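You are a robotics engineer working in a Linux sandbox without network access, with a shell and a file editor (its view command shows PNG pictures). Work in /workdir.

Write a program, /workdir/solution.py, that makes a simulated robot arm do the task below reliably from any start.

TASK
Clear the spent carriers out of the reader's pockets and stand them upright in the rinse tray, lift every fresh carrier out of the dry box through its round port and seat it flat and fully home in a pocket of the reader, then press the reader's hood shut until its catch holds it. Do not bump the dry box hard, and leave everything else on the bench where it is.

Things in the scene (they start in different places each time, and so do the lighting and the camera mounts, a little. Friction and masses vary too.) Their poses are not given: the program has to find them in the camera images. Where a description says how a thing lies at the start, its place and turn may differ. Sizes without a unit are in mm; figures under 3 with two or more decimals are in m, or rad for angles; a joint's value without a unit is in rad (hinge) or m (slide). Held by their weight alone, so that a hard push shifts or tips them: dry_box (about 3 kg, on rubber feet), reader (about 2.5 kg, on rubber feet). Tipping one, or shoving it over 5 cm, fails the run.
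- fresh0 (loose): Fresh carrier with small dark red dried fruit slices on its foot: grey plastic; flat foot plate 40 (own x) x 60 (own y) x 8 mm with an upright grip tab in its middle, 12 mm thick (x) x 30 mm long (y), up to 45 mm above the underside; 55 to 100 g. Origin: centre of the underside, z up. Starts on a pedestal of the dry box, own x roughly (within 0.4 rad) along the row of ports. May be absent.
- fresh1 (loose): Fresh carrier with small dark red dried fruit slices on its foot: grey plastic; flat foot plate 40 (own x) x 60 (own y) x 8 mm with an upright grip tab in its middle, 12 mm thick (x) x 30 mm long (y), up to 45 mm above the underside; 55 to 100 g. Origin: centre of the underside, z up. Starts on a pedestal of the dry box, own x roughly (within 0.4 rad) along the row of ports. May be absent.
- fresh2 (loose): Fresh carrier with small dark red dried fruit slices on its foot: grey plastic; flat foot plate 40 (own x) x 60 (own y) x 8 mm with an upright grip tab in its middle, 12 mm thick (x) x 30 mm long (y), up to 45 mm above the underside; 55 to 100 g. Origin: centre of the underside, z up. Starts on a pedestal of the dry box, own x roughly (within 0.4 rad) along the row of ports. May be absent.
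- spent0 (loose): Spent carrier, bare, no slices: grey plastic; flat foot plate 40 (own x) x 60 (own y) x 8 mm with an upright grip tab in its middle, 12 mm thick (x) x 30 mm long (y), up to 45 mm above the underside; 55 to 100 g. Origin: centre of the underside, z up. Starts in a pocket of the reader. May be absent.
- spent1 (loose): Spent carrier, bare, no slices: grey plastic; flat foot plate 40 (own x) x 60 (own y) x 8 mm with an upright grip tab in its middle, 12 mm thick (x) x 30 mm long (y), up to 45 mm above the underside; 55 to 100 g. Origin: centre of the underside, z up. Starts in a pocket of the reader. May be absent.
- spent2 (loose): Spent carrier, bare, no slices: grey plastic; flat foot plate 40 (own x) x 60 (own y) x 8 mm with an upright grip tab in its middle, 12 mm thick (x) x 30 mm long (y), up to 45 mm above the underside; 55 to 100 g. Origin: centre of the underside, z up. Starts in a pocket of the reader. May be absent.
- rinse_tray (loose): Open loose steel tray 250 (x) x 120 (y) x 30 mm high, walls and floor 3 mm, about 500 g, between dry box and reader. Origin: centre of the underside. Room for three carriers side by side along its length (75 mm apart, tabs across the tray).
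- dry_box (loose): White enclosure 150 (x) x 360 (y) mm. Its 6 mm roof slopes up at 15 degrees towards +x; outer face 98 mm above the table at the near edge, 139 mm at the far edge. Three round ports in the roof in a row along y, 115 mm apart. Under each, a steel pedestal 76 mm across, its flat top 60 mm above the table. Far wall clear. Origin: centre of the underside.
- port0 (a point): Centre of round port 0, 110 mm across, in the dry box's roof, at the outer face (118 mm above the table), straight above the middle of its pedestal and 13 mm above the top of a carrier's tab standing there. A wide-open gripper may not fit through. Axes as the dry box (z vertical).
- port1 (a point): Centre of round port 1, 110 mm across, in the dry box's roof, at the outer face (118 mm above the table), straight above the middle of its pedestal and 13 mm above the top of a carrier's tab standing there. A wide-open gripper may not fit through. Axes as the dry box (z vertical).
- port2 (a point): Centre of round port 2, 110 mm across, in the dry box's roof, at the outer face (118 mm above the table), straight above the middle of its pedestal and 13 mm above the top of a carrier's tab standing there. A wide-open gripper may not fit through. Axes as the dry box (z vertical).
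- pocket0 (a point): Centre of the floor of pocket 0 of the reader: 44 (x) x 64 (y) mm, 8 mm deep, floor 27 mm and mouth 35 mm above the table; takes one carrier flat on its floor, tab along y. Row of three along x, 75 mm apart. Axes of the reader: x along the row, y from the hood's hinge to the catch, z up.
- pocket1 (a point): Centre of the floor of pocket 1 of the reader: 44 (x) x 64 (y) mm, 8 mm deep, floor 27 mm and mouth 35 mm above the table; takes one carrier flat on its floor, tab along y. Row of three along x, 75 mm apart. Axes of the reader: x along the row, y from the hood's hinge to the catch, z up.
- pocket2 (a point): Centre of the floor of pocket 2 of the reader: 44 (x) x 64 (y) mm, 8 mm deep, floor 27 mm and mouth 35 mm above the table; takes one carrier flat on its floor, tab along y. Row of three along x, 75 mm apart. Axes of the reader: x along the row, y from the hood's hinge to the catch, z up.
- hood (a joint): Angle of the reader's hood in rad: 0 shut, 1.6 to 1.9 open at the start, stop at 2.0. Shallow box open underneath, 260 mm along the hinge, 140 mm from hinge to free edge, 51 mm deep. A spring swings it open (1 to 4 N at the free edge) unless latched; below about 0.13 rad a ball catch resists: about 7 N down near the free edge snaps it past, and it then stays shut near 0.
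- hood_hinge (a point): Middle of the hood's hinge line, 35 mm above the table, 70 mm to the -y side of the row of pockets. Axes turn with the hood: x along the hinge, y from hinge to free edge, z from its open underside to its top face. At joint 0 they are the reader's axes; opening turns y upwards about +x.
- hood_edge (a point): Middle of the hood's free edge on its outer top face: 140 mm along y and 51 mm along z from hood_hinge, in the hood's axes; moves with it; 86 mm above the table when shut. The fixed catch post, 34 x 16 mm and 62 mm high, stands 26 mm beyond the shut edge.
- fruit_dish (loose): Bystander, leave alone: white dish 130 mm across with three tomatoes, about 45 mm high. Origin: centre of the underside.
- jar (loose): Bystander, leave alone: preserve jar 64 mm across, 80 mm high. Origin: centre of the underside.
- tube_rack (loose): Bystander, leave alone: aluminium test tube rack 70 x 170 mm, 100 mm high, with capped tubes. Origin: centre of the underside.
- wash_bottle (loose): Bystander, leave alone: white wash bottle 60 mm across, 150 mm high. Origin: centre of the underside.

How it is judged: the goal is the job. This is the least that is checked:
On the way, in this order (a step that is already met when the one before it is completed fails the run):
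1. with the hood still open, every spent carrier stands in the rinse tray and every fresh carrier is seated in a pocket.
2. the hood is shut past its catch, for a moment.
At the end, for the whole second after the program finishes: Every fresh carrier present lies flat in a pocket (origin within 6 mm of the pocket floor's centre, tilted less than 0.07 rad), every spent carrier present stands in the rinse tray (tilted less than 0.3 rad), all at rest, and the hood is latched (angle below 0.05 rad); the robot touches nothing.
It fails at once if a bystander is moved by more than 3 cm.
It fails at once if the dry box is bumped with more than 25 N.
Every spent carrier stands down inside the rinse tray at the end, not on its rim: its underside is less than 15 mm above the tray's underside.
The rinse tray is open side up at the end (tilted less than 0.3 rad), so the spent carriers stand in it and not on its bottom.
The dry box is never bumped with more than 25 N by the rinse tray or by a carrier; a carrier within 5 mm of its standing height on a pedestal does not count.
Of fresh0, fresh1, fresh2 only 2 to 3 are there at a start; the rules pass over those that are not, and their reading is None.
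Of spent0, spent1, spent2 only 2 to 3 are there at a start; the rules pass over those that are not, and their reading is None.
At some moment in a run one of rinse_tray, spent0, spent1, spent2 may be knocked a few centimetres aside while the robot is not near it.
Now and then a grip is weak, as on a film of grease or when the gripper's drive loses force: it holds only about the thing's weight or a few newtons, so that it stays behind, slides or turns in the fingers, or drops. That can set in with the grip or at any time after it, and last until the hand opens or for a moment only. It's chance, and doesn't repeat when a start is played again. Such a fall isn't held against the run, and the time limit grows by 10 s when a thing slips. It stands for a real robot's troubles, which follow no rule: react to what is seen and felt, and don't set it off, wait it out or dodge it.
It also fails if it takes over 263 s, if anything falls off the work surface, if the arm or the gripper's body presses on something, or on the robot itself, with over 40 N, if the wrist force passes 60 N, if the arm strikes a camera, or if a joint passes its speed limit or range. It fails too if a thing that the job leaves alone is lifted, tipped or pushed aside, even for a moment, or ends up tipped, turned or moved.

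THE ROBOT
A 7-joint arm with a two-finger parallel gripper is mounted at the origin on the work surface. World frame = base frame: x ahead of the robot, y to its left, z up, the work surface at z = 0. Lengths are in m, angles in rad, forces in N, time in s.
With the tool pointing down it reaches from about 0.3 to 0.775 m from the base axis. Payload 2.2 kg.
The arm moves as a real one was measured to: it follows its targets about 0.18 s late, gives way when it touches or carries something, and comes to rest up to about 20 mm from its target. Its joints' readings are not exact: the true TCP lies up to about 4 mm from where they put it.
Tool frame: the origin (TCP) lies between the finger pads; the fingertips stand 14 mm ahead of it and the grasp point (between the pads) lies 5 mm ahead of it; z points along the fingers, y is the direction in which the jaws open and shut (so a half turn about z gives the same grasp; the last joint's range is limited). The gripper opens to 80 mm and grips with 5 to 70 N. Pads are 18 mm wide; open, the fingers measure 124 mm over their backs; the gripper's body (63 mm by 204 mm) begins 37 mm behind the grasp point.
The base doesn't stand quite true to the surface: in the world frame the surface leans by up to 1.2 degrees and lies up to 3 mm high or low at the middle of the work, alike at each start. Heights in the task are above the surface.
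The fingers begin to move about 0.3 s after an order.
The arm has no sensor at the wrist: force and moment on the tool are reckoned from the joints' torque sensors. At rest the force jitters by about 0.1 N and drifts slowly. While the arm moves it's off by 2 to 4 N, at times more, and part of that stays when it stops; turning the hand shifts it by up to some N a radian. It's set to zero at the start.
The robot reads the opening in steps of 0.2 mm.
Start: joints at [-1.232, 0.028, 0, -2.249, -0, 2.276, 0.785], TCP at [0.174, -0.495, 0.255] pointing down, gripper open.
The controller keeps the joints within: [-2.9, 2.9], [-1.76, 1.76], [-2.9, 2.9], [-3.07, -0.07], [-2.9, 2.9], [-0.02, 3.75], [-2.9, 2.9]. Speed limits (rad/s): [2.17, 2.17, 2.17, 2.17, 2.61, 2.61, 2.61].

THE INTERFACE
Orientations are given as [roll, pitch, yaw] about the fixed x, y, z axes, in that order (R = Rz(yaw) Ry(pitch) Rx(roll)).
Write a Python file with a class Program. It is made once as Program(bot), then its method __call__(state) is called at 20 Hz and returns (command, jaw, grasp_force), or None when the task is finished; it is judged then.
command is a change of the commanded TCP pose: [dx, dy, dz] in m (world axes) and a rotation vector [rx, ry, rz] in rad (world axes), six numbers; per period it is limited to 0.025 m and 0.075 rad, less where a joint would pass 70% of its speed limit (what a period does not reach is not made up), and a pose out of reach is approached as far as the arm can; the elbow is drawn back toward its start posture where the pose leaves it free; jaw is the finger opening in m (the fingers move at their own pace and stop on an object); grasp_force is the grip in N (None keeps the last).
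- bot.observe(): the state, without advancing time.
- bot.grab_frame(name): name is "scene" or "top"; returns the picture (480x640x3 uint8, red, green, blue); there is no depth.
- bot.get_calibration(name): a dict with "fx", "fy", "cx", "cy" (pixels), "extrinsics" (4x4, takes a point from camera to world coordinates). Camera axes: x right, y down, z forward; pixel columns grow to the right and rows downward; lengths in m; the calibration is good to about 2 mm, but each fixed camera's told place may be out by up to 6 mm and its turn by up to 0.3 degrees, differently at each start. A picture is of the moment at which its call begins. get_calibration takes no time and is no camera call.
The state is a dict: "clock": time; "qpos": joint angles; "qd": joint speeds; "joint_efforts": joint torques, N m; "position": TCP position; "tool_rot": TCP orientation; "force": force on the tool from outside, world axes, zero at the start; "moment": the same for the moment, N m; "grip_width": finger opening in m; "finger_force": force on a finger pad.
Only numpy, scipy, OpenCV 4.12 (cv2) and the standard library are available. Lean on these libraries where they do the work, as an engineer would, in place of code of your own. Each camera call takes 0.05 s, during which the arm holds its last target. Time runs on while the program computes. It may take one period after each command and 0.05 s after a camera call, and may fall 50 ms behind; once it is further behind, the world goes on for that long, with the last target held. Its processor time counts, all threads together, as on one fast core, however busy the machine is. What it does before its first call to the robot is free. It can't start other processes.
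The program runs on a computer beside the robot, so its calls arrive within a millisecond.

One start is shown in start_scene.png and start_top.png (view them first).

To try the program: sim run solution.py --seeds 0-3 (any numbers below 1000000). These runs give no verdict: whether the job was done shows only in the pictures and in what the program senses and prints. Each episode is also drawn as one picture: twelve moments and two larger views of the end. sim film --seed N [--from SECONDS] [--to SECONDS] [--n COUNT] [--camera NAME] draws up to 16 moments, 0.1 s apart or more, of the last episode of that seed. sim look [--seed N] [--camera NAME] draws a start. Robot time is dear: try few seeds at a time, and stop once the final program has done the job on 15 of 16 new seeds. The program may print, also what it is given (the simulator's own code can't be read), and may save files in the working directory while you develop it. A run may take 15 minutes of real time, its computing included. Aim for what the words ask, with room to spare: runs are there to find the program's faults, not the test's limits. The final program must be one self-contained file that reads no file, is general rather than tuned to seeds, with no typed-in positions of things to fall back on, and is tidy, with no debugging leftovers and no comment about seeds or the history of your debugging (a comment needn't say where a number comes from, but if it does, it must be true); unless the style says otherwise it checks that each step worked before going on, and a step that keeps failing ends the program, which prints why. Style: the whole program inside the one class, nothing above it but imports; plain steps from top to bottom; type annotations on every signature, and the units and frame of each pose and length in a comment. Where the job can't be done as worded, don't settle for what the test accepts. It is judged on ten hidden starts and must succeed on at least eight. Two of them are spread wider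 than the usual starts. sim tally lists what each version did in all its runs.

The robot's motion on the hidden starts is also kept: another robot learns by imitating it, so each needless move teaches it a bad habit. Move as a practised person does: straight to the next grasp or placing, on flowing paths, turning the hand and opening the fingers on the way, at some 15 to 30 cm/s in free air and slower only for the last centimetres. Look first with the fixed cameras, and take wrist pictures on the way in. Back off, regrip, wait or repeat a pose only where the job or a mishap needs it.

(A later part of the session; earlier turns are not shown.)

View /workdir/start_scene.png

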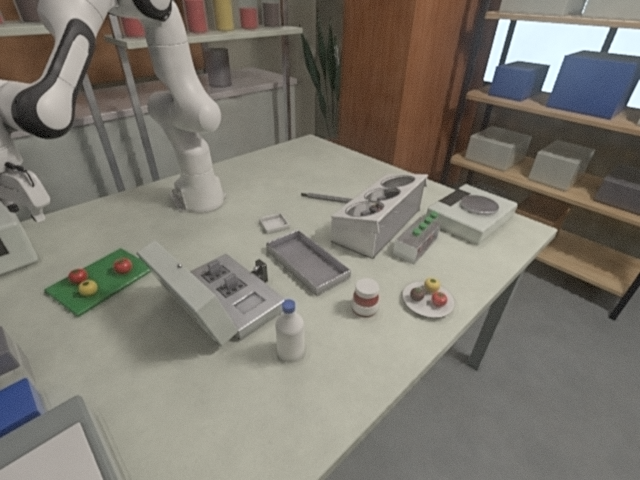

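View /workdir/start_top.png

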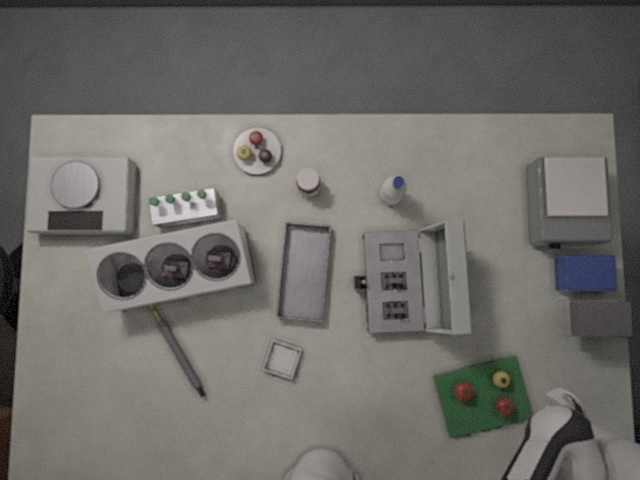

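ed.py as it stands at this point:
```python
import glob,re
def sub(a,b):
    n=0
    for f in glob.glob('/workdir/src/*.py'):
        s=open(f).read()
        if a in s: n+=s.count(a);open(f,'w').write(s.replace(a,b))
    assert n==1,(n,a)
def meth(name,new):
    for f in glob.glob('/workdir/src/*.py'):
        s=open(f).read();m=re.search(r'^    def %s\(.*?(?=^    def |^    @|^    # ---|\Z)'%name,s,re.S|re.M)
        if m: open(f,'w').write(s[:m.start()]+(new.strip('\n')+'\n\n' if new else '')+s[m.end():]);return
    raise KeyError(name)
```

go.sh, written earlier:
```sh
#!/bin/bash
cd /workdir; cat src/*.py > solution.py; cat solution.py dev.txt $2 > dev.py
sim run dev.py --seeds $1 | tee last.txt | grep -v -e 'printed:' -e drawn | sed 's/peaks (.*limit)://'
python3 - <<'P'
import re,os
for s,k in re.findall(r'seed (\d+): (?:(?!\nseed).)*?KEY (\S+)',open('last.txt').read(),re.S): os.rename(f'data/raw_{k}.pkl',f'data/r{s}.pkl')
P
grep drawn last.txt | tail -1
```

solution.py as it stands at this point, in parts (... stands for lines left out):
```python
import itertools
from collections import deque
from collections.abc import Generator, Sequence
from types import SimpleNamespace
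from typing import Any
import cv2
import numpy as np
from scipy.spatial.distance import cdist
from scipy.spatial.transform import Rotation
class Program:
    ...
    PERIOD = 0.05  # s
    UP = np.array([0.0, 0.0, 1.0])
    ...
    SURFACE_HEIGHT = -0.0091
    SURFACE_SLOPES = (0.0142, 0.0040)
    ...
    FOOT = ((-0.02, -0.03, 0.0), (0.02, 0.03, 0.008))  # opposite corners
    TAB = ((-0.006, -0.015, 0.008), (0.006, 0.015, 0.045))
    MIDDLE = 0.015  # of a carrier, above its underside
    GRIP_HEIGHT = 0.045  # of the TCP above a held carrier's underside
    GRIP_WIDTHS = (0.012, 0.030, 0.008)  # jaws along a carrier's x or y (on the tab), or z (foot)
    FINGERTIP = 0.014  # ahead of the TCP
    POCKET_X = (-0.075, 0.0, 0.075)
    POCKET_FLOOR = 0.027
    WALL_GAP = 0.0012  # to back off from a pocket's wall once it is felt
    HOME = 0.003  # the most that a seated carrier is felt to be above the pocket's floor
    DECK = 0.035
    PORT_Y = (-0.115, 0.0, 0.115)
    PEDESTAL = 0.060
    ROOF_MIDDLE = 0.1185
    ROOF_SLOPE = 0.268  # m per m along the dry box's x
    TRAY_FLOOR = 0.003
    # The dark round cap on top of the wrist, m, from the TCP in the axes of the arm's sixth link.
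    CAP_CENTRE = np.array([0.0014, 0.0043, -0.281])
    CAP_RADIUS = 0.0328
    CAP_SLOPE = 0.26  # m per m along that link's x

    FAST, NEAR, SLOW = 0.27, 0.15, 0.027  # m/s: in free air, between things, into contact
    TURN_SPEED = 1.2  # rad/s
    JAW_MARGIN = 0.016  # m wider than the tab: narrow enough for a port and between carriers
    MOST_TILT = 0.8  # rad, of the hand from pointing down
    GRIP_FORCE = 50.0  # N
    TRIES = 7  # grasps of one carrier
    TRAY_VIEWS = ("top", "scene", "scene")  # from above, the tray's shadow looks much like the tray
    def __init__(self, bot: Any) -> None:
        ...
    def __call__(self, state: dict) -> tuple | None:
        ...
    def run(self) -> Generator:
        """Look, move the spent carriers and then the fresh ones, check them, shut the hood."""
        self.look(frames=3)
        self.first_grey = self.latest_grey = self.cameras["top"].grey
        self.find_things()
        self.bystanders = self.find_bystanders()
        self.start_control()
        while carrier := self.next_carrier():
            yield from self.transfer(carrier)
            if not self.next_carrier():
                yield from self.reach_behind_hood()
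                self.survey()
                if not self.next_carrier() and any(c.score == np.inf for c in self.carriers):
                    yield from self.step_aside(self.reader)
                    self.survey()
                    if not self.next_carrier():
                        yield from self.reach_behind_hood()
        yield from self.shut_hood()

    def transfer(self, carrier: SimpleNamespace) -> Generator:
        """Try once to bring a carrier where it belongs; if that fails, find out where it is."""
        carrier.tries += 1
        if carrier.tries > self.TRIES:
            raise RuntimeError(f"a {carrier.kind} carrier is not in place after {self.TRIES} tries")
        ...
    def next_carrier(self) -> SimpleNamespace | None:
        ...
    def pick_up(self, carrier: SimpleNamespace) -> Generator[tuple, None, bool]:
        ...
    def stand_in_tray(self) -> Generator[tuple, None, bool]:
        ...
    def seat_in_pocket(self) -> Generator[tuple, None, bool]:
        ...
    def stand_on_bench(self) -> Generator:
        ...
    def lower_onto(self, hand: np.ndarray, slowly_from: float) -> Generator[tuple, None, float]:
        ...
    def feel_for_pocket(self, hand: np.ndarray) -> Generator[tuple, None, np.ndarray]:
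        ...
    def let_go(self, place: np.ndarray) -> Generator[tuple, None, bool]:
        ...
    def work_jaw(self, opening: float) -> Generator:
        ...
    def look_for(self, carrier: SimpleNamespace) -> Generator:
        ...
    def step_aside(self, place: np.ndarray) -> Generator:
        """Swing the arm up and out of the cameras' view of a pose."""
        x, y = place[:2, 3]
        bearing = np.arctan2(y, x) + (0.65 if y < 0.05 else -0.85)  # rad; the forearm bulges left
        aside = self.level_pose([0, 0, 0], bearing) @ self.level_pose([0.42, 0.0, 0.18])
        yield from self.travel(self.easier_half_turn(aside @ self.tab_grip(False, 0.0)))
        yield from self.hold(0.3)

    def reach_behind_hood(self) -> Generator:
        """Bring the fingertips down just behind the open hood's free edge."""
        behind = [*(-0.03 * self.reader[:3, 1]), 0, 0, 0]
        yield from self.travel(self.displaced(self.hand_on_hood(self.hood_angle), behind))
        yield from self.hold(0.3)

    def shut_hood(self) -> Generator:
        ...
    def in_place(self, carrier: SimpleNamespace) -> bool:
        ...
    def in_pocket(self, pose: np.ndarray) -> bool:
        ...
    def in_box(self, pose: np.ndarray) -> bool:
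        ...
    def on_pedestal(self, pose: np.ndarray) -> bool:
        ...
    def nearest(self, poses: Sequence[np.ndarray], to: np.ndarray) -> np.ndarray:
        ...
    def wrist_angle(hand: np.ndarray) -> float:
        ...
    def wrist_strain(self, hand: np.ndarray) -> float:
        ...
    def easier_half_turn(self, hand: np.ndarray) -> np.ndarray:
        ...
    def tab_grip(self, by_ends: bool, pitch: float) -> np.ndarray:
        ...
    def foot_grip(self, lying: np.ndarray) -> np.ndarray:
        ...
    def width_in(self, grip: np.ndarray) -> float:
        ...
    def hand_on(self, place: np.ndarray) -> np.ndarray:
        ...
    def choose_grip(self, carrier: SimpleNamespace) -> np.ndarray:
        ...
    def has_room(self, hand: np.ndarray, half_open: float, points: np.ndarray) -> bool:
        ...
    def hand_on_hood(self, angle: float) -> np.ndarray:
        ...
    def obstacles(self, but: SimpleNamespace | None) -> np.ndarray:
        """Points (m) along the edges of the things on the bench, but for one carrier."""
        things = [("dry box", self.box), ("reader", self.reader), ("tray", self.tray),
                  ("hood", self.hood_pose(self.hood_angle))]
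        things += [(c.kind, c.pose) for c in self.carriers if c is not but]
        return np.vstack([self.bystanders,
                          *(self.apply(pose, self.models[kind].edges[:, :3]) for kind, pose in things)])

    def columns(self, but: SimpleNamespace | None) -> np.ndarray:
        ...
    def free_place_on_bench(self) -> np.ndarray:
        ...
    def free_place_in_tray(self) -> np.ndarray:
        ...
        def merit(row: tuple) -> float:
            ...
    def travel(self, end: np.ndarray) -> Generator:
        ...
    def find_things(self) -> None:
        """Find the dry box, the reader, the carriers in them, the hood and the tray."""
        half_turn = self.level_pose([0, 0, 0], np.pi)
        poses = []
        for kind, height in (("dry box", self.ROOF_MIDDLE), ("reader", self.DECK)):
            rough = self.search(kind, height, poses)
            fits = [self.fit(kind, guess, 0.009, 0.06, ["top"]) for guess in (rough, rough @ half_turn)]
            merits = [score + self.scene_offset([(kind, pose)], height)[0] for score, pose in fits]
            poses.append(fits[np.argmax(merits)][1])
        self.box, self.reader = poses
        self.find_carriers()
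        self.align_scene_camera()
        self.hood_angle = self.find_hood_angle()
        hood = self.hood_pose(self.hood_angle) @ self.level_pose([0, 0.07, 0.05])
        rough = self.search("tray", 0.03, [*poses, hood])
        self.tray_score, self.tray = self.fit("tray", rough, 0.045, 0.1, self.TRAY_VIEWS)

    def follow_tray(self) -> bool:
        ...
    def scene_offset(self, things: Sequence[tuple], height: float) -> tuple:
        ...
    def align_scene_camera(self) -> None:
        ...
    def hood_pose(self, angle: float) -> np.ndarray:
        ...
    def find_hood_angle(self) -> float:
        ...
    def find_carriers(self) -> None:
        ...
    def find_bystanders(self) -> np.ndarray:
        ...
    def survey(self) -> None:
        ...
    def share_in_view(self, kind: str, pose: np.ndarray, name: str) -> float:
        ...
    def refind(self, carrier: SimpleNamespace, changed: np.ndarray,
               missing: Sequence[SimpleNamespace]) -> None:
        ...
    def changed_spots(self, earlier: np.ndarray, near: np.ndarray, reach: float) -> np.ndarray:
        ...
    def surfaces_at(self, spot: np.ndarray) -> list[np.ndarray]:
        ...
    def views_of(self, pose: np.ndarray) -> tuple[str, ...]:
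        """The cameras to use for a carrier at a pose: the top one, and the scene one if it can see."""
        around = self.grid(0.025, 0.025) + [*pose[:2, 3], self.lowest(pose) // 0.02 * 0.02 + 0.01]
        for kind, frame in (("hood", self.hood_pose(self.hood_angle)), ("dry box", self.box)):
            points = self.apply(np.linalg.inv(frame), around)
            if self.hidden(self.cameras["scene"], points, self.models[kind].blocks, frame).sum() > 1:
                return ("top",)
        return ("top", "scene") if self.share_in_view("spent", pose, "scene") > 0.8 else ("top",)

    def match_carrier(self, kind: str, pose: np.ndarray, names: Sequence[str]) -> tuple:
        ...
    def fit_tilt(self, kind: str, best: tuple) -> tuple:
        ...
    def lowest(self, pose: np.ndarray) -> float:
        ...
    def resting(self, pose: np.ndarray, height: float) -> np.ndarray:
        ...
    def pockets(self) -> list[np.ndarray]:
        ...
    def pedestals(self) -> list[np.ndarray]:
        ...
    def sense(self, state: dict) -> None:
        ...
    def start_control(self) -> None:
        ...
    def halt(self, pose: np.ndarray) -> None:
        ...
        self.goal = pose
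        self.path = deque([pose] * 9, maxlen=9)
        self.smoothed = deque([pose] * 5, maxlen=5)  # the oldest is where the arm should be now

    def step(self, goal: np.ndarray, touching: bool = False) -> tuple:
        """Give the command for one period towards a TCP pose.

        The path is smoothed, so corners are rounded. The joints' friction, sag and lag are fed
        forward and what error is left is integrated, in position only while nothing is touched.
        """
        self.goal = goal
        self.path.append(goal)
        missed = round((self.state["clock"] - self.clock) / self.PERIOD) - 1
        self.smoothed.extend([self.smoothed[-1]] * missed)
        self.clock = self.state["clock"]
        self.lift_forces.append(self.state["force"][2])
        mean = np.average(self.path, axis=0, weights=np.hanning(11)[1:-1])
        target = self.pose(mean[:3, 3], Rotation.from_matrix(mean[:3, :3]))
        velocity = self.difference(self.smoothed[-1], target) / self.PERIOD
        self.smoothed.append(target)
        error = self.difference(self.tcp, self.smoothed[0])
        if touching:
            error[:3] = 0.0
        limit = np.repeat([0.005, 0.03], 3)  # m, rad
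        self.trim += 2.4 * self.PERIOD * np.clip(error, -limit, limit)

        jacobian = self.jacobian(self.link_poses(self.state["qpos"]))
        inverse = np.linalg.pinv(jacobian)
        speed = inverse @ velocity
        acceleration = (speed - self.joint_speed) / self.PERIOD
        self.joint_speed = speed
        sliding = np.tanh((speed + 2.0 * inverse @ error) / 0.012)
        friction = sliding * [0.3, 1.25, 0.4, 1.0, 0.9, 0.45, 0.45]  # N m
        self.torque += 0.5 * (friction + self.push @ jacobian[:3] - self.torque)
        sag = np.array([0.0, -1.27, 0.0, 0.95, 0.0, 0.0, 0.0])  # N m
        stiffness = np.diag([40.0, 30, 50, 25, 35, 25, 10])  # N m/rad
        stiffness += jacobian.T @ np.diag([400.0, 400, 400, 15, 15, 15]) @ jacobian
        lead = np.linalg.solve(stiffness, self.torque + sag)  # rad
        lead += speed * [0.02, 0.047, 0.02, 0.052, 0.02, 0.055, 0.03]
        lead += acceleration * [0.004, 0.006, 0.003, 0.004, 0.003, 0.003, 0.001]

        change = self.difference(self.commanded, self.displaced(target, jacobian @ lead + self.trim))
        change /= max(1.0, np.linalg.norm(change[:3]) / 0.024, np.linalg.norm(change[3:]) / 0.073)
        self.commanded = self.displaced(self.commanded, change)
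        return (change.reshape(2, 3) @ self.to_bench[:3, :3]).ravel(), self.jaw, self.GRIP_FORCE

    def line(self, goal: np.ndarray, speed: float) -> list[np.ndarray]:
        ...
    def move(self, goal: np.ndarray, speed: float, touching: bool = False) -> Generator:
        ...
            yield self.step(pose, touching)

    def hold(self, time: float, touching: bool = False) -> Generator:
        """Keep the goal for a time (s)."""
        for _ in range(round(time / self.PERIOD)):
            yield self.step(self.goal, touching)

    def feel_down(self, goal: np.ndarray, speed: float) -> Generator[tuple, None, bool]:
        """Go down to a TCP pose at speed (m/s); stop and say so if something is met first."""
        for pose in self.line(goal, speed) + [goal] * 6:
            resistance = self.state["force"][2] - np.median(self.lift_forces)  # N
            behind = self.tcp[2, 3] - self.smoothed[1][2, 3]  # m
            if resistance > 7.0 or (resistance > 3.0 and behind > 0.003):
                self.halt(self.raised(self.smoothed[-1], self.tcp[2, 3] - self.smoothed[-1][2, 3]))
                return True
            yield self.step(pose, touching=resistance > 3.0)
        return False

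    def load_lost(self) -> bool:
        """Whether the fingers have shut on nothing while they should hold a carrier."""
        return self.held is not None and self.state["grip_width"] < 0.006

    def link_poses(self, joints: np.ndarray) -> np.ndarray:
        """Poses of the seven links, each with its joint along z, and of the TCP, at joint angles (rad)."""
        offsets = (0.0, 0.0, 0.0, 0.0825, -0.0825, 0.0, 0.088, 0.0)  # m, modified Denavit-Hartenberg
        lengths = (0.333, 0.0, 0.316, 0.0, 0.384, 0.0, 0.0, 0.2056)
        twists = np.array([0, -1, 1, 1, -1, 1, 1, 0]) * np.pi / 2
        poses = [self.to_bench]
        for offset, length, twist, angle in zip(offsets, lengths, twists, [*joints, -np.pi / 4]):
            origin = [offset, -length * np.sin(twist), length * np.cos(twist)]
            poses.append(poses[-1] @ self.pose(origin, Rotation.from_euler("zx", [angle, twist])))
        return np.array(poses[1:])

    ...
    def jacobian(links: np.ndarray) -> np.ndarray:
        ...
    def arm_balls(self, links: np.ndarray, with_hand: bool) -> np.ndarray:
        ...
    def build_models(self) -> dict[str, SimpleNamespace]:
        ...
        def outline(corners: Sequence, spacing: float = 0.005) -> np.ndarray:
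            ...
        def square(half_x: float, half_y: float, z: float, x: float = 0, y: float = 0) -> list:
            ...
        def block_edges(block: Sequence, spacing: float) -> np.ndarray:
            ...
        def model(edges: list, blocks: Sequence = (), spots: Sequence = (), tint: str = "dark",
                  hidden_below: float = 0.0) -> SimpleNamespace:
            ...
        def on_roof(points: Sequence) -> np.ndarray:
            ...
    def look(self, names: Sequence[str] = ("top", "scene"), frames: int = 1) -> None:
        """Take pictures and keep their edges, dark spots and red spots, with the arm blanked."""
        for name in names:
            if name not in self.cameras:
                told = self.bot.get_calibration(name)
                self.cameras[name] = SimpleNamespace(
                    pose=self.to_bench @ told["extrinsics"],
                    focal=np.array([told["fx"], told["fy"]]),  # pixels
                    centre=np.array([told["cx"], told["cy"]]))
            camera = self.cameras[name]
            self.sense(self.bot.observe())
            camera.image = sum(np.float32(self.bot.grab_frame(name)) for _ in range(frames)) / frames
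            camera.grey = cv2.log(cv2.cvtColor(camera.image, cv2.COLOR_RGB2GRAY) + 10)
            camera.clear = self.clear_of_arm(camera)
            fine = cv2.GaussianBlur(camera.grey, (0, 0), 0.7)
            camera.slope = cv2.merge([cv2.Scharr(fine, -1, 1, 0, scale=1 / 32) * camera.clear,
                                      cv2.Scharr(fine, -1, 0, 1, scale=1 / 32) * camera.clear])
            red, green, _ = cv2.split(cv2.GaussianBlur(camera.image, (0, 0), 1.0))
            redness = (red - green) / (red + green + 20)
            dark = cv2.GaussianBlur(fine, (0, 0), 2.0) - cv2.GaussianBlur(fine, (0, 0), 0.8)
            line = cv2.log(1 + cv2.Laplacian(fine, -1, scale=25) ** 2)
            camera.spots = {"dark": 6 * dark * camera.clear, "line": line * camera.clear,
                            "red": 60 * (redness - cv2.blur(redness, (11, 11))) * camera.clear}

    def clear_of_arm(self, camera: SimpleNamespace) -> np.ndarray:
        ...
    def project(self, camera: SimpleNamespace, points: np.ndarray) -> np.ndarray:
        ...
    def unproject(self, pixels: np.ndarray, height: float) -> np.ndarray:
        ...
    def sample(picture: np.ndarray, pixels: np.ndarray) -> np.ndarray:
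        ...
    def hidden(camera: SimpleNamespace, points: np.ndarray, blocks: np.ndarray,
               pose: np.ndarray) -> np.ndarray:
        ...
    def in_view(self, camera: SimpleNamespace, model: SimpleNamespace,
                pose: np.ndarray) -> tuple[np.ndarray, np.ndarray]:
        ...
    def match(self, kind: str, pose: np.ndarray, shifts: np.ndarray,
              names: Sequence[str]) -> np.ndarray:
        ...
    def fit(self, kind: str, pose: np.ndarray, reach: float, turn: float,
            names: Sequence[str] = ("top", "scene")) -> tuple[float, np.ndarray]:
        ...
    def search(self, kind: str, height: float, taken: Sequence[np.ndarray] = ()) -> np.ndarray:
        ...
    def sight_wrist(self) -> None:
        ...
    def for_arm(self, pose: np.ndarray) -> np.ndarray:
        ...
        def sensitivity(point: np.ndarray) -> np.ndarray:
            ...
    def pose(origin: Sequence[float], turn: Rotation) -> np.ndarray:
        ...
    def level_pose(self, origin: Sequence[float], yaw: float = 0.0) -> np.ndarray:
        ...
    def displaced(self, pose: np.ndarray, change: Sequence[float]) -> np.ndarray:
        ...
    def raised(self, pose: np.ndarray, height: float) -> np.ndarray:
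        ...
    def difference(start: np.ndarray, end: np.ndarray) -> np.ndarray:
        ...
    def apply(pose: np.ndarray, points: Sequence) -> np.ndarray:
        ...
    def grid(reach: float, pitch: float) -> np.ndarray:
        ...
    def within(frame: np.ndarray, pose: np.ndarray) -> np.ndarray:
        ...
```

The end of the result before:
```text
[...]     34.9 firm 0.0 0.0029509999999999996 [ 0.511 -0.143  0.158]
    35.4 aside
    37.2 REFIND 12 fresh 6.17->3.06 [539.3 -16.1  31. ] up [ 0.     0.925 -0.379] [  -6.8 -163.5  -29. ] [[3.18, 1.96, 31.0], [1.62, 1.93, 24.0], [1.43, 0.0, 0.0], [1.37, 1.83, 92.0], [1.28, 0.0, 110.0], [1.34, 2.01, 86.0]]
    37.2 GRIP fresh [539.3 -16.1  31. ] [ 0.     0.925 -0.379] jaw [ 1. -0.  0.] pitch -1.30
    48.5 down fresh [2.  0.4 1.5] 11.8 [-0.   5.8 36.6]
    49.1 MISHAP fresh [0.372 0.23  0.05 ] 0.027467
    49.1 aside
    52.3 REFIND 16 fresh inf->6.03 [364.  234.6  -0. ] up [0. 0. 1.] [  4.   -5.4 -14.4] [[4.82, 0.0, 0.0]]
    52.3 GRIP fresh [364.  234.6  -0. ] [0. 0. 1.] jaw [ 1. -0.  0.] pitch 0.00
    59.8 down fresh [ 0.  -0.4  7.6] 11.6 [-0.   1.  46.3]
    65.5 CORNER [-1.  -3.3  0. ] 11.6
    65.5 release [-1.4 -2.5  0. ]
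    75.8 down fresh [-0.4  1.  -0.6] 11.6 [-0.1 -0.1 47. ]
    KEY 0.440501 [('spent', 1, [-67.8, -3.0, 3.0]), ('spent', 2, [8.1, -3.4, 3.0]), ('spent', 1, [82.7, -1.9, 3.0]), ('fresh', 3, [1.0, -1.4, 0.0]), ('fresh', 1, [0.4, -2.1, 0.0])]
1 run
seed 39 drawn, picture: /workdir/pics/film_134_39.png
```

```bash
cd /workdir && python3 - <<'P'
import pickle,numpy as np
np.set_printoptions(suppress=True,precision=2,linewidth=170)
l=pickle.load(open('data/r47.pkl','rb'))[0]
for x in l:
    if 5.8<x['clock']<8: print('%.2f'%x['clock'],1e3*x['p'],np.array(x['force']),1e3*x['e'][:3],np.array(x['qd'])[[1,3]])
P
```

```text
5.81 [ 381.95 -298.8    72.67] [4.34 7.82 0.63] [0. 0. 0.] [ 0. -0.]
5.86 [ 381.9  -298.86   72.66] [4.51 7.79 1.03] [0.06 0.06 0.01] [ 0. -0.]
5.91 [ 381.89 -298.86   72.65] [4.49 7.63 1.26] [0.06 0.05 0.03] [-0.  0.]
5.96 [ 381.89 -298.86   72.65] [4.55 7.79 1.29] [0.06 0.06 0.03] [0. 0.]
6.01 [ 381.9 -298.9   72.7] [4.16 7.64 0.16] [0.05 0.09 0.02] [-0.  0.]
6.06 [ 381.95 -299.03   72.92] [ 4.17  7.61 -0.01] [0.01 0.23 0.02] [-0.02  0.  ]
6.11 [ 382.19 -299.29   73.56] [ 4.2   7.65 -0.86] [-0.24  0.49 -0.07] [-0.04 -0.  ]
6.16 [ 382.46 -299.61   74.61] [ 2.91  7.79 -2.04] [-0.51  0.81 -0.12] [-0.06 -0.  ]
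6.21 [ 382.45 -299.77   75.92] [ 3.    7.49 -3.12] [-0.5   0.97  0.12] [-0.08  0.  ]
6.26 [ 382.47 -300.01   77.82] [ 2.83  7.8  -3.04] [-0.52  1.21  0.4 ] [-0.12 -0.  ]
6.31 [ 382.44 -300.25   80.35] [ 3.07  7.23 -2.19] [-0.49  1.45  0.72] [-0.15 -0.02]
6.36 [ 382.51 -300.58   83.59] [ 3.64  5.57 -2.32] [-0.64  1.88  0.88] [-0.2  -0.04]
6.41 [ 382.21 -300.43   87.21] [ 3.56  5.56 -1.74] [-0.79  2.28  0.88] [-0.24 -0.12]
6.46 [ 381.05 -298.95   90.63] [ 3.83  4.65 -1.47] [-0.94  2.41  0.88] [-0.29 -0.24]
6.51 [ 378.37 -295.41   93.29] [ 4.47  3.7  -0.86] [-0.9   2.11  1.05] [-0.34 -0.38]
6.56 [ 373.87 -289.55   95.02] [ 5.12  4.27 -2.12] [-0.66  1.47  1.32] [-0.39 -0.52]
6.61 [ 368.12 -281.89   95.97] [ 5.5   3.17 -2.3 ] [-0.8   1.04  1.48] [-0.42 -0.64]
6.66 [ 361.42 -272.85   96.32] [ 4.89  3.43 -1.92] [-1.31  0.84  1.58] [-0.45 -0.73]
6.71 [ 353.97 -262.81   96.27] [ 4.98  4.24 -0.72] [-1.91  0.7   1.73] [-0.47 -0.79]
6.76 [ 345.96 -252.21   96.04] [ 5.02  4.84 -1.03] [-2.35  0.45  1.96] [-0.48 -0.82]
6.81 [ 337.56 -241.38   95.75] [ 4.15  4.64 -1.71] [-2.47  0.07  2.25] [-0.49 -0.83]
6.86 [ 328.92 -230.53   95.41] [ 5.27  4.57 -2.49] [-2.32 -0.35  2.51] [-0.49 -0.83]
6.91 [ 320.21 -219.83   94.91] [ 3.14  5.18 -1.65] [-2.   -0.76  2.66] [-0.47 -0.81]
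6.96 [ 311.65 -209.54   94.1 ] [2.8  4.41 0.58] [-1.56 -1.08  2.58] [-0.42 -0.78]
7.01 [ 303.46 -199.96   92.88] [4.02 5.49 0.44] [-1.01 -1.3   2.18] [-0.34 -0.72]
7.06 [ 295.88 -191.4    91.22] [4.73 6.14 0.99] [-0.34 -1.39  1.41] [-0.25 -0.64]
7.11 [ 289.18 -184.14   89.17] [4.09 5.05 0.38] [ 0.41 -1.33  0.3 ] [-0.14 -0.53]
7.16 [ 283.66 -178.43   86.56] [4.08 5.92 0.52] [ 1.08 -1.1  -0.75] [ 0.01 -0.4 ]
7.21 [ 279.29 -174.32   83.9 ] [3.65 5.95 0.83] [ 1.78 -0.71 -1.94] [ 0.05 -0.29]
7.26 [ 276.27 -171.47   81.67] [2.76 5.56 0.99] [ 2.23 -0.41 -3.39] [ 0.08 -0.19]
7.31 [ 274.63 -169.52   79.74] [3.09 6.21 0.83] [ 2.26 -0.37 -4.72] [ 0.12 -0.08]
7.36 [ 274.14 -168.46   77.96] [3.36 4.91 1.54] [1.31 0.33 0.  ] [0.15 0.01]
7.41 [ 273.98 -167.93   76.23] [3.26 5.16 1.47] [ 1.47 -0.2   1.73] [0.16 0.01]
7.46 [ 273.96 -167.59   74.17] [ 2.63  6.1  -0.37] [ 1.49 -0.54  3.79] [0.11 0.04]
7.61 [ 275.07 -167.94   74.66] [2.93 6.11 0.38] [ 0.39 -0.19  3.31] [-0.    0.04]
7.66 [ 275.49 -168.05   74.79] [2.88 6.05 0.57] [-0.03 -0.08  3.18] [-0.    0.03]
7.71 [ 275.7  -168.14   74.87] [2.97 6.15 0.97] [-0.24  0.    3.09] [-0.01  0.02]
7.76 [ 275.73 -168.28   75.01] [2.98 6.22 0.98] [-0.27  0.15  2.95] [-0.02  0.  ]
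7.81 [ 275.62 -168.51   75.2 ] [3.13 6.41 0.66] [-0.17  0.38  2.76] [-0.02 -0.  ]
7.86 [ 275.55 -168.83   75.41] [3.1  6.3  0.49] [-0.1   0.69  2.55] [-0.02 -0.  ]
7.91 [ 275.55 -169.08   75.6 ] [3.51 6.34 0.21] [-0.1   0.95  2.36] [-0.01 -0.  ]
7.96 [ 275.6  -169.22   75.75] [3.27 6.55 0.38] [-0.15  1.09  2.22] [-0.01  0.  ]
```

```bash
cd /workdir && python3 - <<'P'
from ed import *
meth('feel_down','''
    def feel_down(self, goal: np.ndarray, speed: float) -> Generator[tuple, None, bool]:
        """Go down to a TCP pose at speed (m/s); stop and say so if something is met first."""
        height = np.inf  # m, of the TCP
        for pose in self.line(goal, speed) + [goal] * 6:
            slowed = height - self.tcp[2, 3] < 0.6 * speed * self.PERIOD
            height = self.tcp[2, 3]
            behind = height - self.smoothed[1][2, 3]  # m
            resistance = self.state["force"][2] - np.median(self.lift_forces)  # N
            if resistance > 7.0 or (resistance > 3.0 and behind > 0.003 and slowed):
                self.halt(self.raised(self.smoothed[-1], height - self.smoothed[-1][2, 3]))
                return True
            yield self.step(pose, touching=resistance > 3.0)
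        return False
''')
sub('''                yield from self.reach_behind_hood()
                self.survey()
                if not self.next_carrier() and any(c.score == np.inf for c in self.carriers):
                    yield from self.step_aside(self.reader)
                    self.survey()
                    if not self.next_carrier():
                        yield from self.reach_behind_hood()
        yield from self.shut_hood()
''','''                yield from self.check_from_hood()
        yield from self.shut_hood()
''')
sub('''    def reach_behind_hood(self''','''    def check_from_hood(self) -> Generator:
        """Go to the hood and check the carriers from there; step aside if one is still unseen."""
        yield from self.reach_behind_hood()
        self.survey()
        if self.next_carrier() or all(c.score < np.inf for c in self.carriers):
            return
        yield from self.step_aside(self.reader)
        self.survey()
        if not self.next_carrier():
            yield from self.reach_behind_hood()

    def reach_behind_hood(self''')
P
cat src/*.py > solution.py; awk 'length>100{print FNR": "length": "$0}' solution.py; python3 -m pyflakes solution.py; python3 -m black --version; ruff --version
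```

```text
65: 101:         self.sightings: list[tuple] = []  # reckoned centre of the cap, level shift to where seen (m)
113: 103:         """The nearest carrier that is not yet in place: spent ones first, and strays before others."""
193: 101:         """Carry the load to a TCP pose, feeling down from a height (m); give the height left (m)."""
200: 101:         """From the rim, dip a corner of the foot in, touch two walls, and lay it flat in the middle.
294: 102:         """Swing the hood down with the fingertips, press it past the catch, and see that it stays."""
357: 102:         """TCP pose in a carrier's frame, on the tab's flats or ends, pitched (rad) about the jaws."""
363: 103:         """TCP pose in the frame of a carrier lying at a pose, straight down on its foot's top edge."""
375: 105:         hands = [self.for_arm(place) @ self.level_pose([0, 0, 0], yaw) @ self.grip for yaw in (0, np.pi)]
398: 101:         """Whether the arm reaches a TCP pose, each finger half_open (m) out, clear of points (m)."""
407: 109:         joints = np.array([np.arctan2(hand[1, 3], hand[0, 3]), 0.3, 0, -2.2, 0, 2.4, self.wrist_angle(hand)])
419: 102:         """The TCP pose with the fingertips' front edges on the hood's top face at its angle (rad)."""
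431: 104:                           *(self.apply(pose, self.models[kind].edges[:, :3]) for kind, pose in things)])
446: 106:         free = self.sample(cv2.distanceTransform(bare, cv2.DIST_L2, 3), self.project(camera, spots[None]))
460: 104:                 hands = (place @ self.grip, self.easier_half_turn(standing @ self.tab_grip(False, 0.0)))
469: 108:         to_come = sum(c.kind == "spent" and (c is self.held or not self.in_place(c)) for c in self.carriers)
476: 104:             spacing = min((abs(a - b) for k, a in enumerate(row) for b in row[:k] + taken), default=1.0)
486: 102:         if abs(change[5]) > 2.0 and change[5] * (self.wrist_angle(end) - self.wrist_angle(start)) > 0:
503: 101:         if min(-start[2, 2], -end[2, 2]) < np.cos(0.25):  # a tilted hand and wrist hang low and wide
528: 104:             fits = [self.fit(kind, guess, 0.009, 0.06, ["top"]) for guess in (rough, rough @ half_turn)]
569: 102:         """Move the scene camera until it has the reader and dry box where the top camera has them."""
638: 101:         """Find one of the missing carriers, at its last place or at a point (m) that has changed."""
640: 103:         known = [self.apply(c.pose, middle) for c in self.carriers if all(c is not m for m in missing)]
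642: 102:         changed = list(changed[cdist(changed[:, :2], np.array(known)[:, :2]).min(axis=1) > 0.028][:5])
649: 104:                 lying = self.pose([0, 0, 0], Rotation.from_euler("xy", tilt)) @ self.level_pose(-middle)
654: 106:                 if all(np.linalg.norm((self.apply(pose, middle) - other)[:2]) > 0.025 for other in known):
669: 101:         """Points within reach of one (m) that differ from an earlier top picture, plainest first."""
674: 103:         rows, columns = np.nonzero((change == cv2.dilate(change, np.ones((11, 11)))) & (change > 0.04))
683: 107:                     (self.reader, (0.09, 0.025), self.POCKET_FLOOR), (self.reader, (0.14, 0.1), self.DECK),
690: 101:                 height = self.ROOF_MIDDLE + self.ROOF_SLOPE * (self.within(frame, on_roof)[0] - 0.02)
691: 107:             place = self.level_pose(self.unproject(pixel, height + self.MIDDLE)[0] - self.MIDDLE * self.UP)
699: 103:         """The cameras to use for a carrier at a pose: the top one, and the scene one if it can see."""
703: 101:             if self.hidden(self.cameras["scene"], points, self.models[kind].blocks, frame).sum() > 1:
721: 101:         over_pocket = (abs(self.within(self.nearest(self.pockets(), pose), pose)[:2]) < 0.0045).all()
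814: 101:         change = self.difference(self.commanded, self.displaced(target, jacobian @ lead + self.trim))
857: 107:         """Poses of the seven links, each with its joint along z, and of the TCP, at joint angles (rad)."""
858: 101:         offsets = (0.0, 0.0, 0.0, 0.0825, -0.0825, 0.0, 0.088, 0.0)  # m, modified Denavit-Hartenberg
883: 104:         return np.vstack([np.c_[np.linspace(*ends, 12), np.full(12, radius)] for ends, radius in limbs])
912: 106:                                    spots=np.reshape(spots, (-1, 3)), tint=tint, hidden_below=hidden_below)
915: 101:             return outline([(p[0], p[1], self.ROOF_MIDDLE + self.ROOF_SLOPE * p[0]) for p in points])
953: 101:             camera.image = sum(np.float32(self.bot.grab_frame(name)) for _ in range(frames)) / frames
969: 106:         radii = camera.focal[0] * balls[:, 3] / self.apply(np.linalg.inv(camera.pose), balls[:, :3])[:, 2]
1018: 104:             along = self.project(camera, self.apply(pose, edges[:, :3] + 0.002 * edges[:, 3:])) - pixels
1027: 101:                 total += self.sample(camera.spots[model.tint], pixels).sum(axis=1) / len(model.spots)
1071: 104:             trials.append((scores.max(), *places[np.unravel_index(scores.argmax(), scores.shape)], yaw))
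python3.13: No module named black
bash: ruff: command not found
```

```bash
cd /workdir && python3 - <<'P'
from ed import *
L=open('solution.py').read().split('\n')
N={
65:'self.sightings: list[tuple] = []  # the cap\'s reckoned centre, level shift to where seen (m)',
113:'"""The nearest carrier not yet in place: spent ones first, and strays before others."""',
193:'"""Carry the load to a TCP pose, feeling down from a height (m); give the height left."""',
200:'"""From the rim, dip a corner of the foot in, touch two walls, and lay it in the middle.',
294:'"""Swing the hood down with the fingertips, press it past the catch, see that it stays."""',
357:'"""TCP pose in a carrier\'s frame, on the tab\'s flats or ends, pitched (rad) about tool y."""',
363:'"""TCP pose in the frame of a carrier lying at a pose, upright on its foot\'s top edge."""',
375:'hands = [self.for_arm(place) @ self.level_pose([0, 0, 0], yaw) @ self.grip\n         for yaw in (0, np.pi)]',
398:'"""Whether the arm reaches a TCP pose, fingers half_open (m) out, clear of points (m)."""',
407:'bearing = np.arctan2(hand[1, 3], hand[0, 3])\njoints = np.array([bearing, 0.3, 0, -2.2, 0, 2.4, self.wrist_angle(hand)])  # rad',
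419:'"""The TCP pose with the fingertips\' front edges on the hood\'s top at its angle (rad)."""',
446:'free = cv2.distanceTransform(bare, cv2.DIST_L2, 3)  # pixels\nfree = self.sample(free, self.project(camera, spots[None]))',
460:'hands = place @ self.grip, self.easier_half_turn(standing @ self.tab_grip(False, 0))',
469:'to_come = sum(c.kind == "spent" and (c is self.held or not self.in_place(c))\n              for c in self.carriers)',
476:'gaps = [abs(a - b) for k, a in enumerate(row) for b in row[:k] + taken]  # m\nspacing = min(gaps, default=1.0)',
486:'joint_turn = self.wrist_angle(end) - self.wrist_angle(start)  # rad\nif abs(change[5]) > 2.0 and change[5] * joint_turn > 0:',
503:'if min(-start[2, 2], -end[2, 2]) < np.cos(0.25):  # a tilted hand hangs low and wide',
528:'fits = [self.fit(kind, pose, 0.009, 0.06, ["top"]) for pose in (rough, rough @ flip)]',
569:'"""Move the scene camera until it has the reader and dry box where the top one has them."""',
638:'"""Find one of the missing carriers, at its last place or at a changed point (m)."""',
640:'known = np.array([self.apply(c.pose, middle)[:2] for c in self.carriers\n                  if all(c is not m for m in missing)])',
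642:'changed = list(changed[cdist(changed[:, :2], known).min(axis=1) > 0.028][:5])',
649:'tipped = Rotation.from_euler("xy", tilt)\nlying = self.pose(-tipped.apply(middle), tipped)',
654:'if cdist([self.apply(pose, middle)[:2]], known).min() > 0.025:',
669:'"""Points within reach of one (m) that differ from an earlier top picture, most first."""',
674:'peaks = change == cv2.dilate(change, np.ones((11, 11)))\nrows, columns = np.nonzero(peaks & (change > 0.04))',
683:'(self.reader, (0.09, 0.025), self.POCKET_FLOOR),\n(self.reader, (0.14, 0.1), self.DECK),',
690:'low_side = self.within(frame, on_roof)[0] - 0.02  # m, dry box\'s frame\nheight = self.ROOF_MIDDLE + self.ROOF_SLOPE * low_side',
691:'middle = self.unproject(pixel, height + self.MIDDLE)[0]\nplace = self.level_pose(middle - self.MIDDLE * self.UP)',
699:'"""The cameras for a carrier at a pose: the top one, and the scene one if it can see."""',
703:'if self.hidden(scene, points, self.models[kind].blocks, frame).sum() > 1:',
721:'over_pocket = abs(self.within(self.nearest(self.pockets(), pose), pose)[:2]).max() < 0.0045',
814:'wanted = self.displaced(target, jacobian @ lead + self.trim)\nchange = self.difference(self.commanded, wanted)',
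857:'"""Poses of the seven links, joint along z, and of the TCP, at joint angles (rad)."""',
858:'offsets = (0.0, 0.0, 0.0, 0.0825, -0.0825, 0.0, 0.088, 0.0)  # m',
883:'return np.vstack([np.c_[np.linspace(*ends, 12), [radius] * 12] for ends, radius in limbs])',
912:'spots=np.reshape(spots, (-1, 3)), tint=tint,\nhidden_below=hidden_below)',
915:'return outline([(x, y, self.ROOF_MIDDLE + self.ROOF_SLOPE * x) for x, y, *_ in points])',
953:'pictures = [np.float32(self.bot.grab_frame(name)) for _ in range(frames)]\ncamera.image = sum(pictures) / frames',
969:'depths = self.apply(np.linalg.inv(camera.pose), balls[:, :3])[:, 2]  # m, camera frame\nradii = camera.focal[0] * balls[:, 3] / depths  # pixels',
1018:'further = self.apply(pose, edges[:, :3] + 0.002 * edges[:, 3:])\nalong = self.project(camera, further) - pixels',
1027:'tinted = self.sample(camera.spots[model.tint], pixels)\ntotal += tinted.sum(axis=1) / len(model.spots)',
1071:'best = np.unravel_index(scores.argmax(), scores.shape)\ntrials.append((scores[best], *places[best], yaw))',
}
for k,v in N.items():
    o=L[k-1];ind=o[:len(o)-len(o.lstrip())];sub(o,'\n'.join(ind+x for x in v.split('\n')))
sub("        half_turn = self.level_pose","        flip = self.level_pose")
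sub('''        return np.vstack([self.bystanders,
'''+L[430],'''        edges = [self.apply(pose, self.models[kind].edges[:, :3]) for kind, pose in things]
        return np.vstack([self.bystanders, *edges])''')
sub("        around = self.grid(0.025, 0.025)","        scene = self.cameras[\"scene\"]\n        around = self.grid(0.025, 0.025)")
sub("0.0, 0.0, 0.2056)","0.0, 0.0, 0.2056)  # m")
sub("1, 1, 0]) * np.pi / 2","1, 1, 0]) * np.pi / 2  # rad")
sub("keep their edges, dark spots and red spots, with the arm blanked","keep their edges, thin lines, dark and red spots, the arm blanked")
sub('''sag and lag are fed
        forward and what error is left is integrated, in position only while nothing is touched.''','''sag and lag and any
        push are fed forward. The error left is integrated, in position only when touching nothing.''')
sub("CAP_RADIUS = 0.0328","CAP_RADIUS = 0.0328  # m")
P
cat src/*.py > solution.py; awk 'length>100{print FNR": "length": "$0}' solution.py; python3 -m pyflakes solution.py
cat > hood.txt <<'E'

Dev=Program
class Program(Dev):
    k=0
    def next_carrier(s): return None
    def find_bystanders(s):
        return super().find_bystanders()
    def shut_hood(s):
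        yield from s.reach_behind_hood()
        yield from super().shut_hood()
    def line(s,g,v):
        r=super().line(g,v)
        if v==.04:
            s.k+=1
            if s.k==1:return r[:1]
        return r
    def find_hood_angle(s):
        a=super().find_hood_angle();s.P('hood',a);return a
E
./go.sh 5 hood.txt; ./go.sh 50-57
```

```text
seed 5: ran (16.87 s, 1.18 s of it while the program computed)
   {'wrist_N': 4.34, 'joint_speed': 0.4}
    0.1 hood 1.84
    7.5 hood 0.4
    11.5 hood 1.82
    15.4 hood 1.82
    Stopped: the hood's catch does not hold
    KEY 0.434169 [('spent', 0, [-301.9, -51.6, 27.0]), ('spent', 0, [-215.2, -173.7, 27.0]), ('fresh', 0, [-21.4, 602.1, 33.0]), ('fresh', 0, [-36.8, 495.3, 33.0])]
1 run
seed 5 drawn, picture: /workdir/pics/film_135_5.png
seed 50: ran (52.88 s, 1.68 s of it while the program computed)
   {'wrist_N': 29.51, 'joint_speed': 0.4}
    33.4 down fresh [ 0.2  0.6 -1. ] 11.8 [-0.1 -0.2 46.8]
    44.5 down fresh [-0.4  0.2 -1.2] 11.6 [-0.1 -0.2 47.5]
    KEY 0.454142 [('spent', 1, [1.3, -0.3, 3.0]), ('spent', 1, [70.7, -0.0, 3.0]), ('spent', 1, [-71.6, 0.4, 3.0]), ('fresh', 1, [-1.0, -0.2, 0.0]), ('fresh', 1, [-0.4, -1.0, 0.0])]
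seed 51: ran (43.93 s, 1.63 s of it while the program computed)
   {'wrist_N': 28.27, 'joint_speed': 0.66}
    25.2 down fresh [ 0.6  0.6 -0.8] 11.8 [-0.  -2.2 46.7]
    35.4 down fresh [ 0.7  0.4 -0.9] 11.6 [-0.1 -1.1 47.3]
    KEY 0.458730 [('spent', 1, [51.8, 3.3, 4.0]), ('spent', 1, [-28.1, 2.9, 4.0]), ('fresh', 1, [-0.1, -1.4, 0.0]), ('fresh', 1, [-1.0, -1.1, 0.0])]
seed 52: ran (43.43 s, 2.38 s of it while the program computed)
   {'wrist_N': 25.92, 'joint_speed': 0.49}
    24.0 down fresh [ 0.8  0.8 -0.7] 11.6 [-0.1 -1.4 47.2]
    24.2 TRAY MOVED [ 38.3   3.  -23.7]
    34.9 down fresh [ 0.7  0.3 -0.9] 11.6 [-0.1 -0.5 47.7]
    KEY 0.465698 [('spent', 1, [-35.1, -2.7, 3.0]), ('spent', 1, [34.8, -3.0, 3.0]), ('fresh', 1, [1.2, -0.0, 0.0]), ('fresh', 1, [1.5, -0.5, 0.0])]
seed 53: ran (62.44 s, 2.44 s of it while the program computed)
   {'wrist_N': 27.0, 'joint_speed': 0.46}
    22.1 WEAK 0.2 0.00908 [ 0.53  -0.375  0.093]
    22.2 MISHAP spent [ 0.532 -0.372  0.099] 0.003178
    22.2 firm 0.0 0.003178 [ 0.532 -0.372  0.099]
    32.2 WEAK 18.0 0.011803999999999999 [0.6   0.227 0.107]
    36.8 down fresh [0.2 0.8 4.9] 11.6 [-0.  -1.9 46.6]
    36.8 firm 50.0 0.011576999999999999 [ 0.454 -0.362  0.079]
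    42.3 CORNER [-1.7 -1.1  0. ] 11.6
    42.3 release [-2.2 -0.  -1.7]
    47.6 REFIND 12 spent 3.91->3.57 [535.1 -88.2   6.8] up [0.047 0.099 0.994] [-20.6 -18.5   1.9] [[2.92, 0.11, 7.0]]
    53.9 down fresh [-0.6  0.1 -1.1] 11.6 [-0.1 -1.4 47.7]
    KEY 0.454239 [('spent', 1, [-67.0, -2.2, 5.4]), ('spent', 1, [7.6, 0.4, 4.0]), ('spent', 2, [87.6, -26.8, 6.8]), ('fresh', 1, [0.2, 0.5, 0.0]), ('fresh', 1, [0.1, -0.7, 0.0])]
seed 54: ran (51.96 s, 2.26 s of it while the program computed)
   {'wrist_N': 25.45, 'joint_speed': 0.54}
    27.3 TRAY MOVED [-16.7 -14.3  -4. ]
    32.8 down fresh [ 0.6  0.5 -0.7] 11.8 [-0.   0.1 46.1]
    43.3 down fresh [ 0.3  0.4 -0.8] 11.6 [-0.1  0.6 47.4]
    KEY 0.460239 [('spent', 1, [-80.3, -0.7, 3.0]), ('spent', 1, [-23.7, -1.0, 3.0]), ('spent', 1, [49.4, -0.9, 3.0]), ('fresh', 1, [0.7, 0.0, 0.0]), ('fresh', 1, [-0.6, -0.3, 0.0])]
seed 55: ran (53.58 s, 1.77 s of it while the program computed)
   {'wrist_N': 25.83, 'joint_speed': 0.36}
    13.0 WEAK 7.9 0.012031 [ 0.551 -0.191  0.079]
    13.1 firm 50.0 0.011576999999999999 [ 0.552 -0.192  0.082]
    15.5 down spent [ 1.  -0.1  4.1] 11.6 [-0.   0.4 45.9]
    30.0 down fresh [-0.1  0.3  5.9] 11.8 [-0.   0.2 45.4]
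    35.4 CORNER [ 0.6 -1.6  0. ] 11.8
    35.4 release [-0.4 -0.7 -0.8]
    45.1 down fresh [ 0.3  0.3 -0.8] 11.8 [-0.  -0.6 46.6]
    KEY 0.438666 [('spent', 1, [-65.9, -1.7, 3.7]), ('spent', 1, [9.5, -0.5, 3.0]), ('spent', 1, [85.2, 0.9, 3.0]), ('fresh', 1, [0.3, -1.0, 0.0]), ('fresh', 1, [1.7, -1.0, 0.0])]
seed 56: ran (50.68 s, 1.77 s of it while the program computed)
   {'wrist_N': 25.31, 'joint_speed': 0.57}
    25.4 down fresh [0.3 0.1 5.8] 11.8 [-0.  -1.9 46.1]
    30.8 CORNER [-0.3 -2.2  0. ] 11.8
    30.8 release [-1.2 -1.4 -0.7]
    42.2 down fresh [ 0.3  0.5 -0.9] 11.8 [-0.1 -1.8 46.8]
    KEY 0.455578 [('spent', 1, [-25.9, 4.9, 4.9]), ('spent', 1, [49.1, 2.9, 3.0]), ('fresh', 1, [1.6, -0.5, 0.0]), ('fresh', 1, [1.5, -0.2, 0.0])]
seed 57: ran (54.98 s, 2.48 s of it while the program computed)
   {'wrist_N': 24.86, 'joint_speed': 0.36}
    12.3 REFIND 4 spent inf->3.63 [599.6  18.4   3. ] up [0. 0. 1.] [ 7.7 -3.3  0. ] [[3.55, 0.0, 3.0]]
    24.8 down fresh [ 0.8  0.8 -0.6] 11.8 [-0.1 -1.1 47. ]
    34.8 down fresh [ 0.4  1.  -0.9] 11.8 [-0.1 -0.7 47.1]
    45.9 down fresh [-0.5  0.8 -1.2] 11.6 [-0.1 -0.7 47.6]
    48.7 TRAY MOVED [-24.3 -30.3 -11.7]
    KEY 0.435637 [('spent', 1, [-36.8, 1.6, 3.0]), ('spent', 1, [31.2, 1.1, 3.0]), ('fresh', 1, [1.8, 1.3, 0.0]), ('fresh', 1, [0.9, 0.5, 0.0]), ('fresh', 1, [1.4, -0.4, 0.0])]
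8 run
seed 57 drawn, picture: /workdir/pics/film_143_57.png
```

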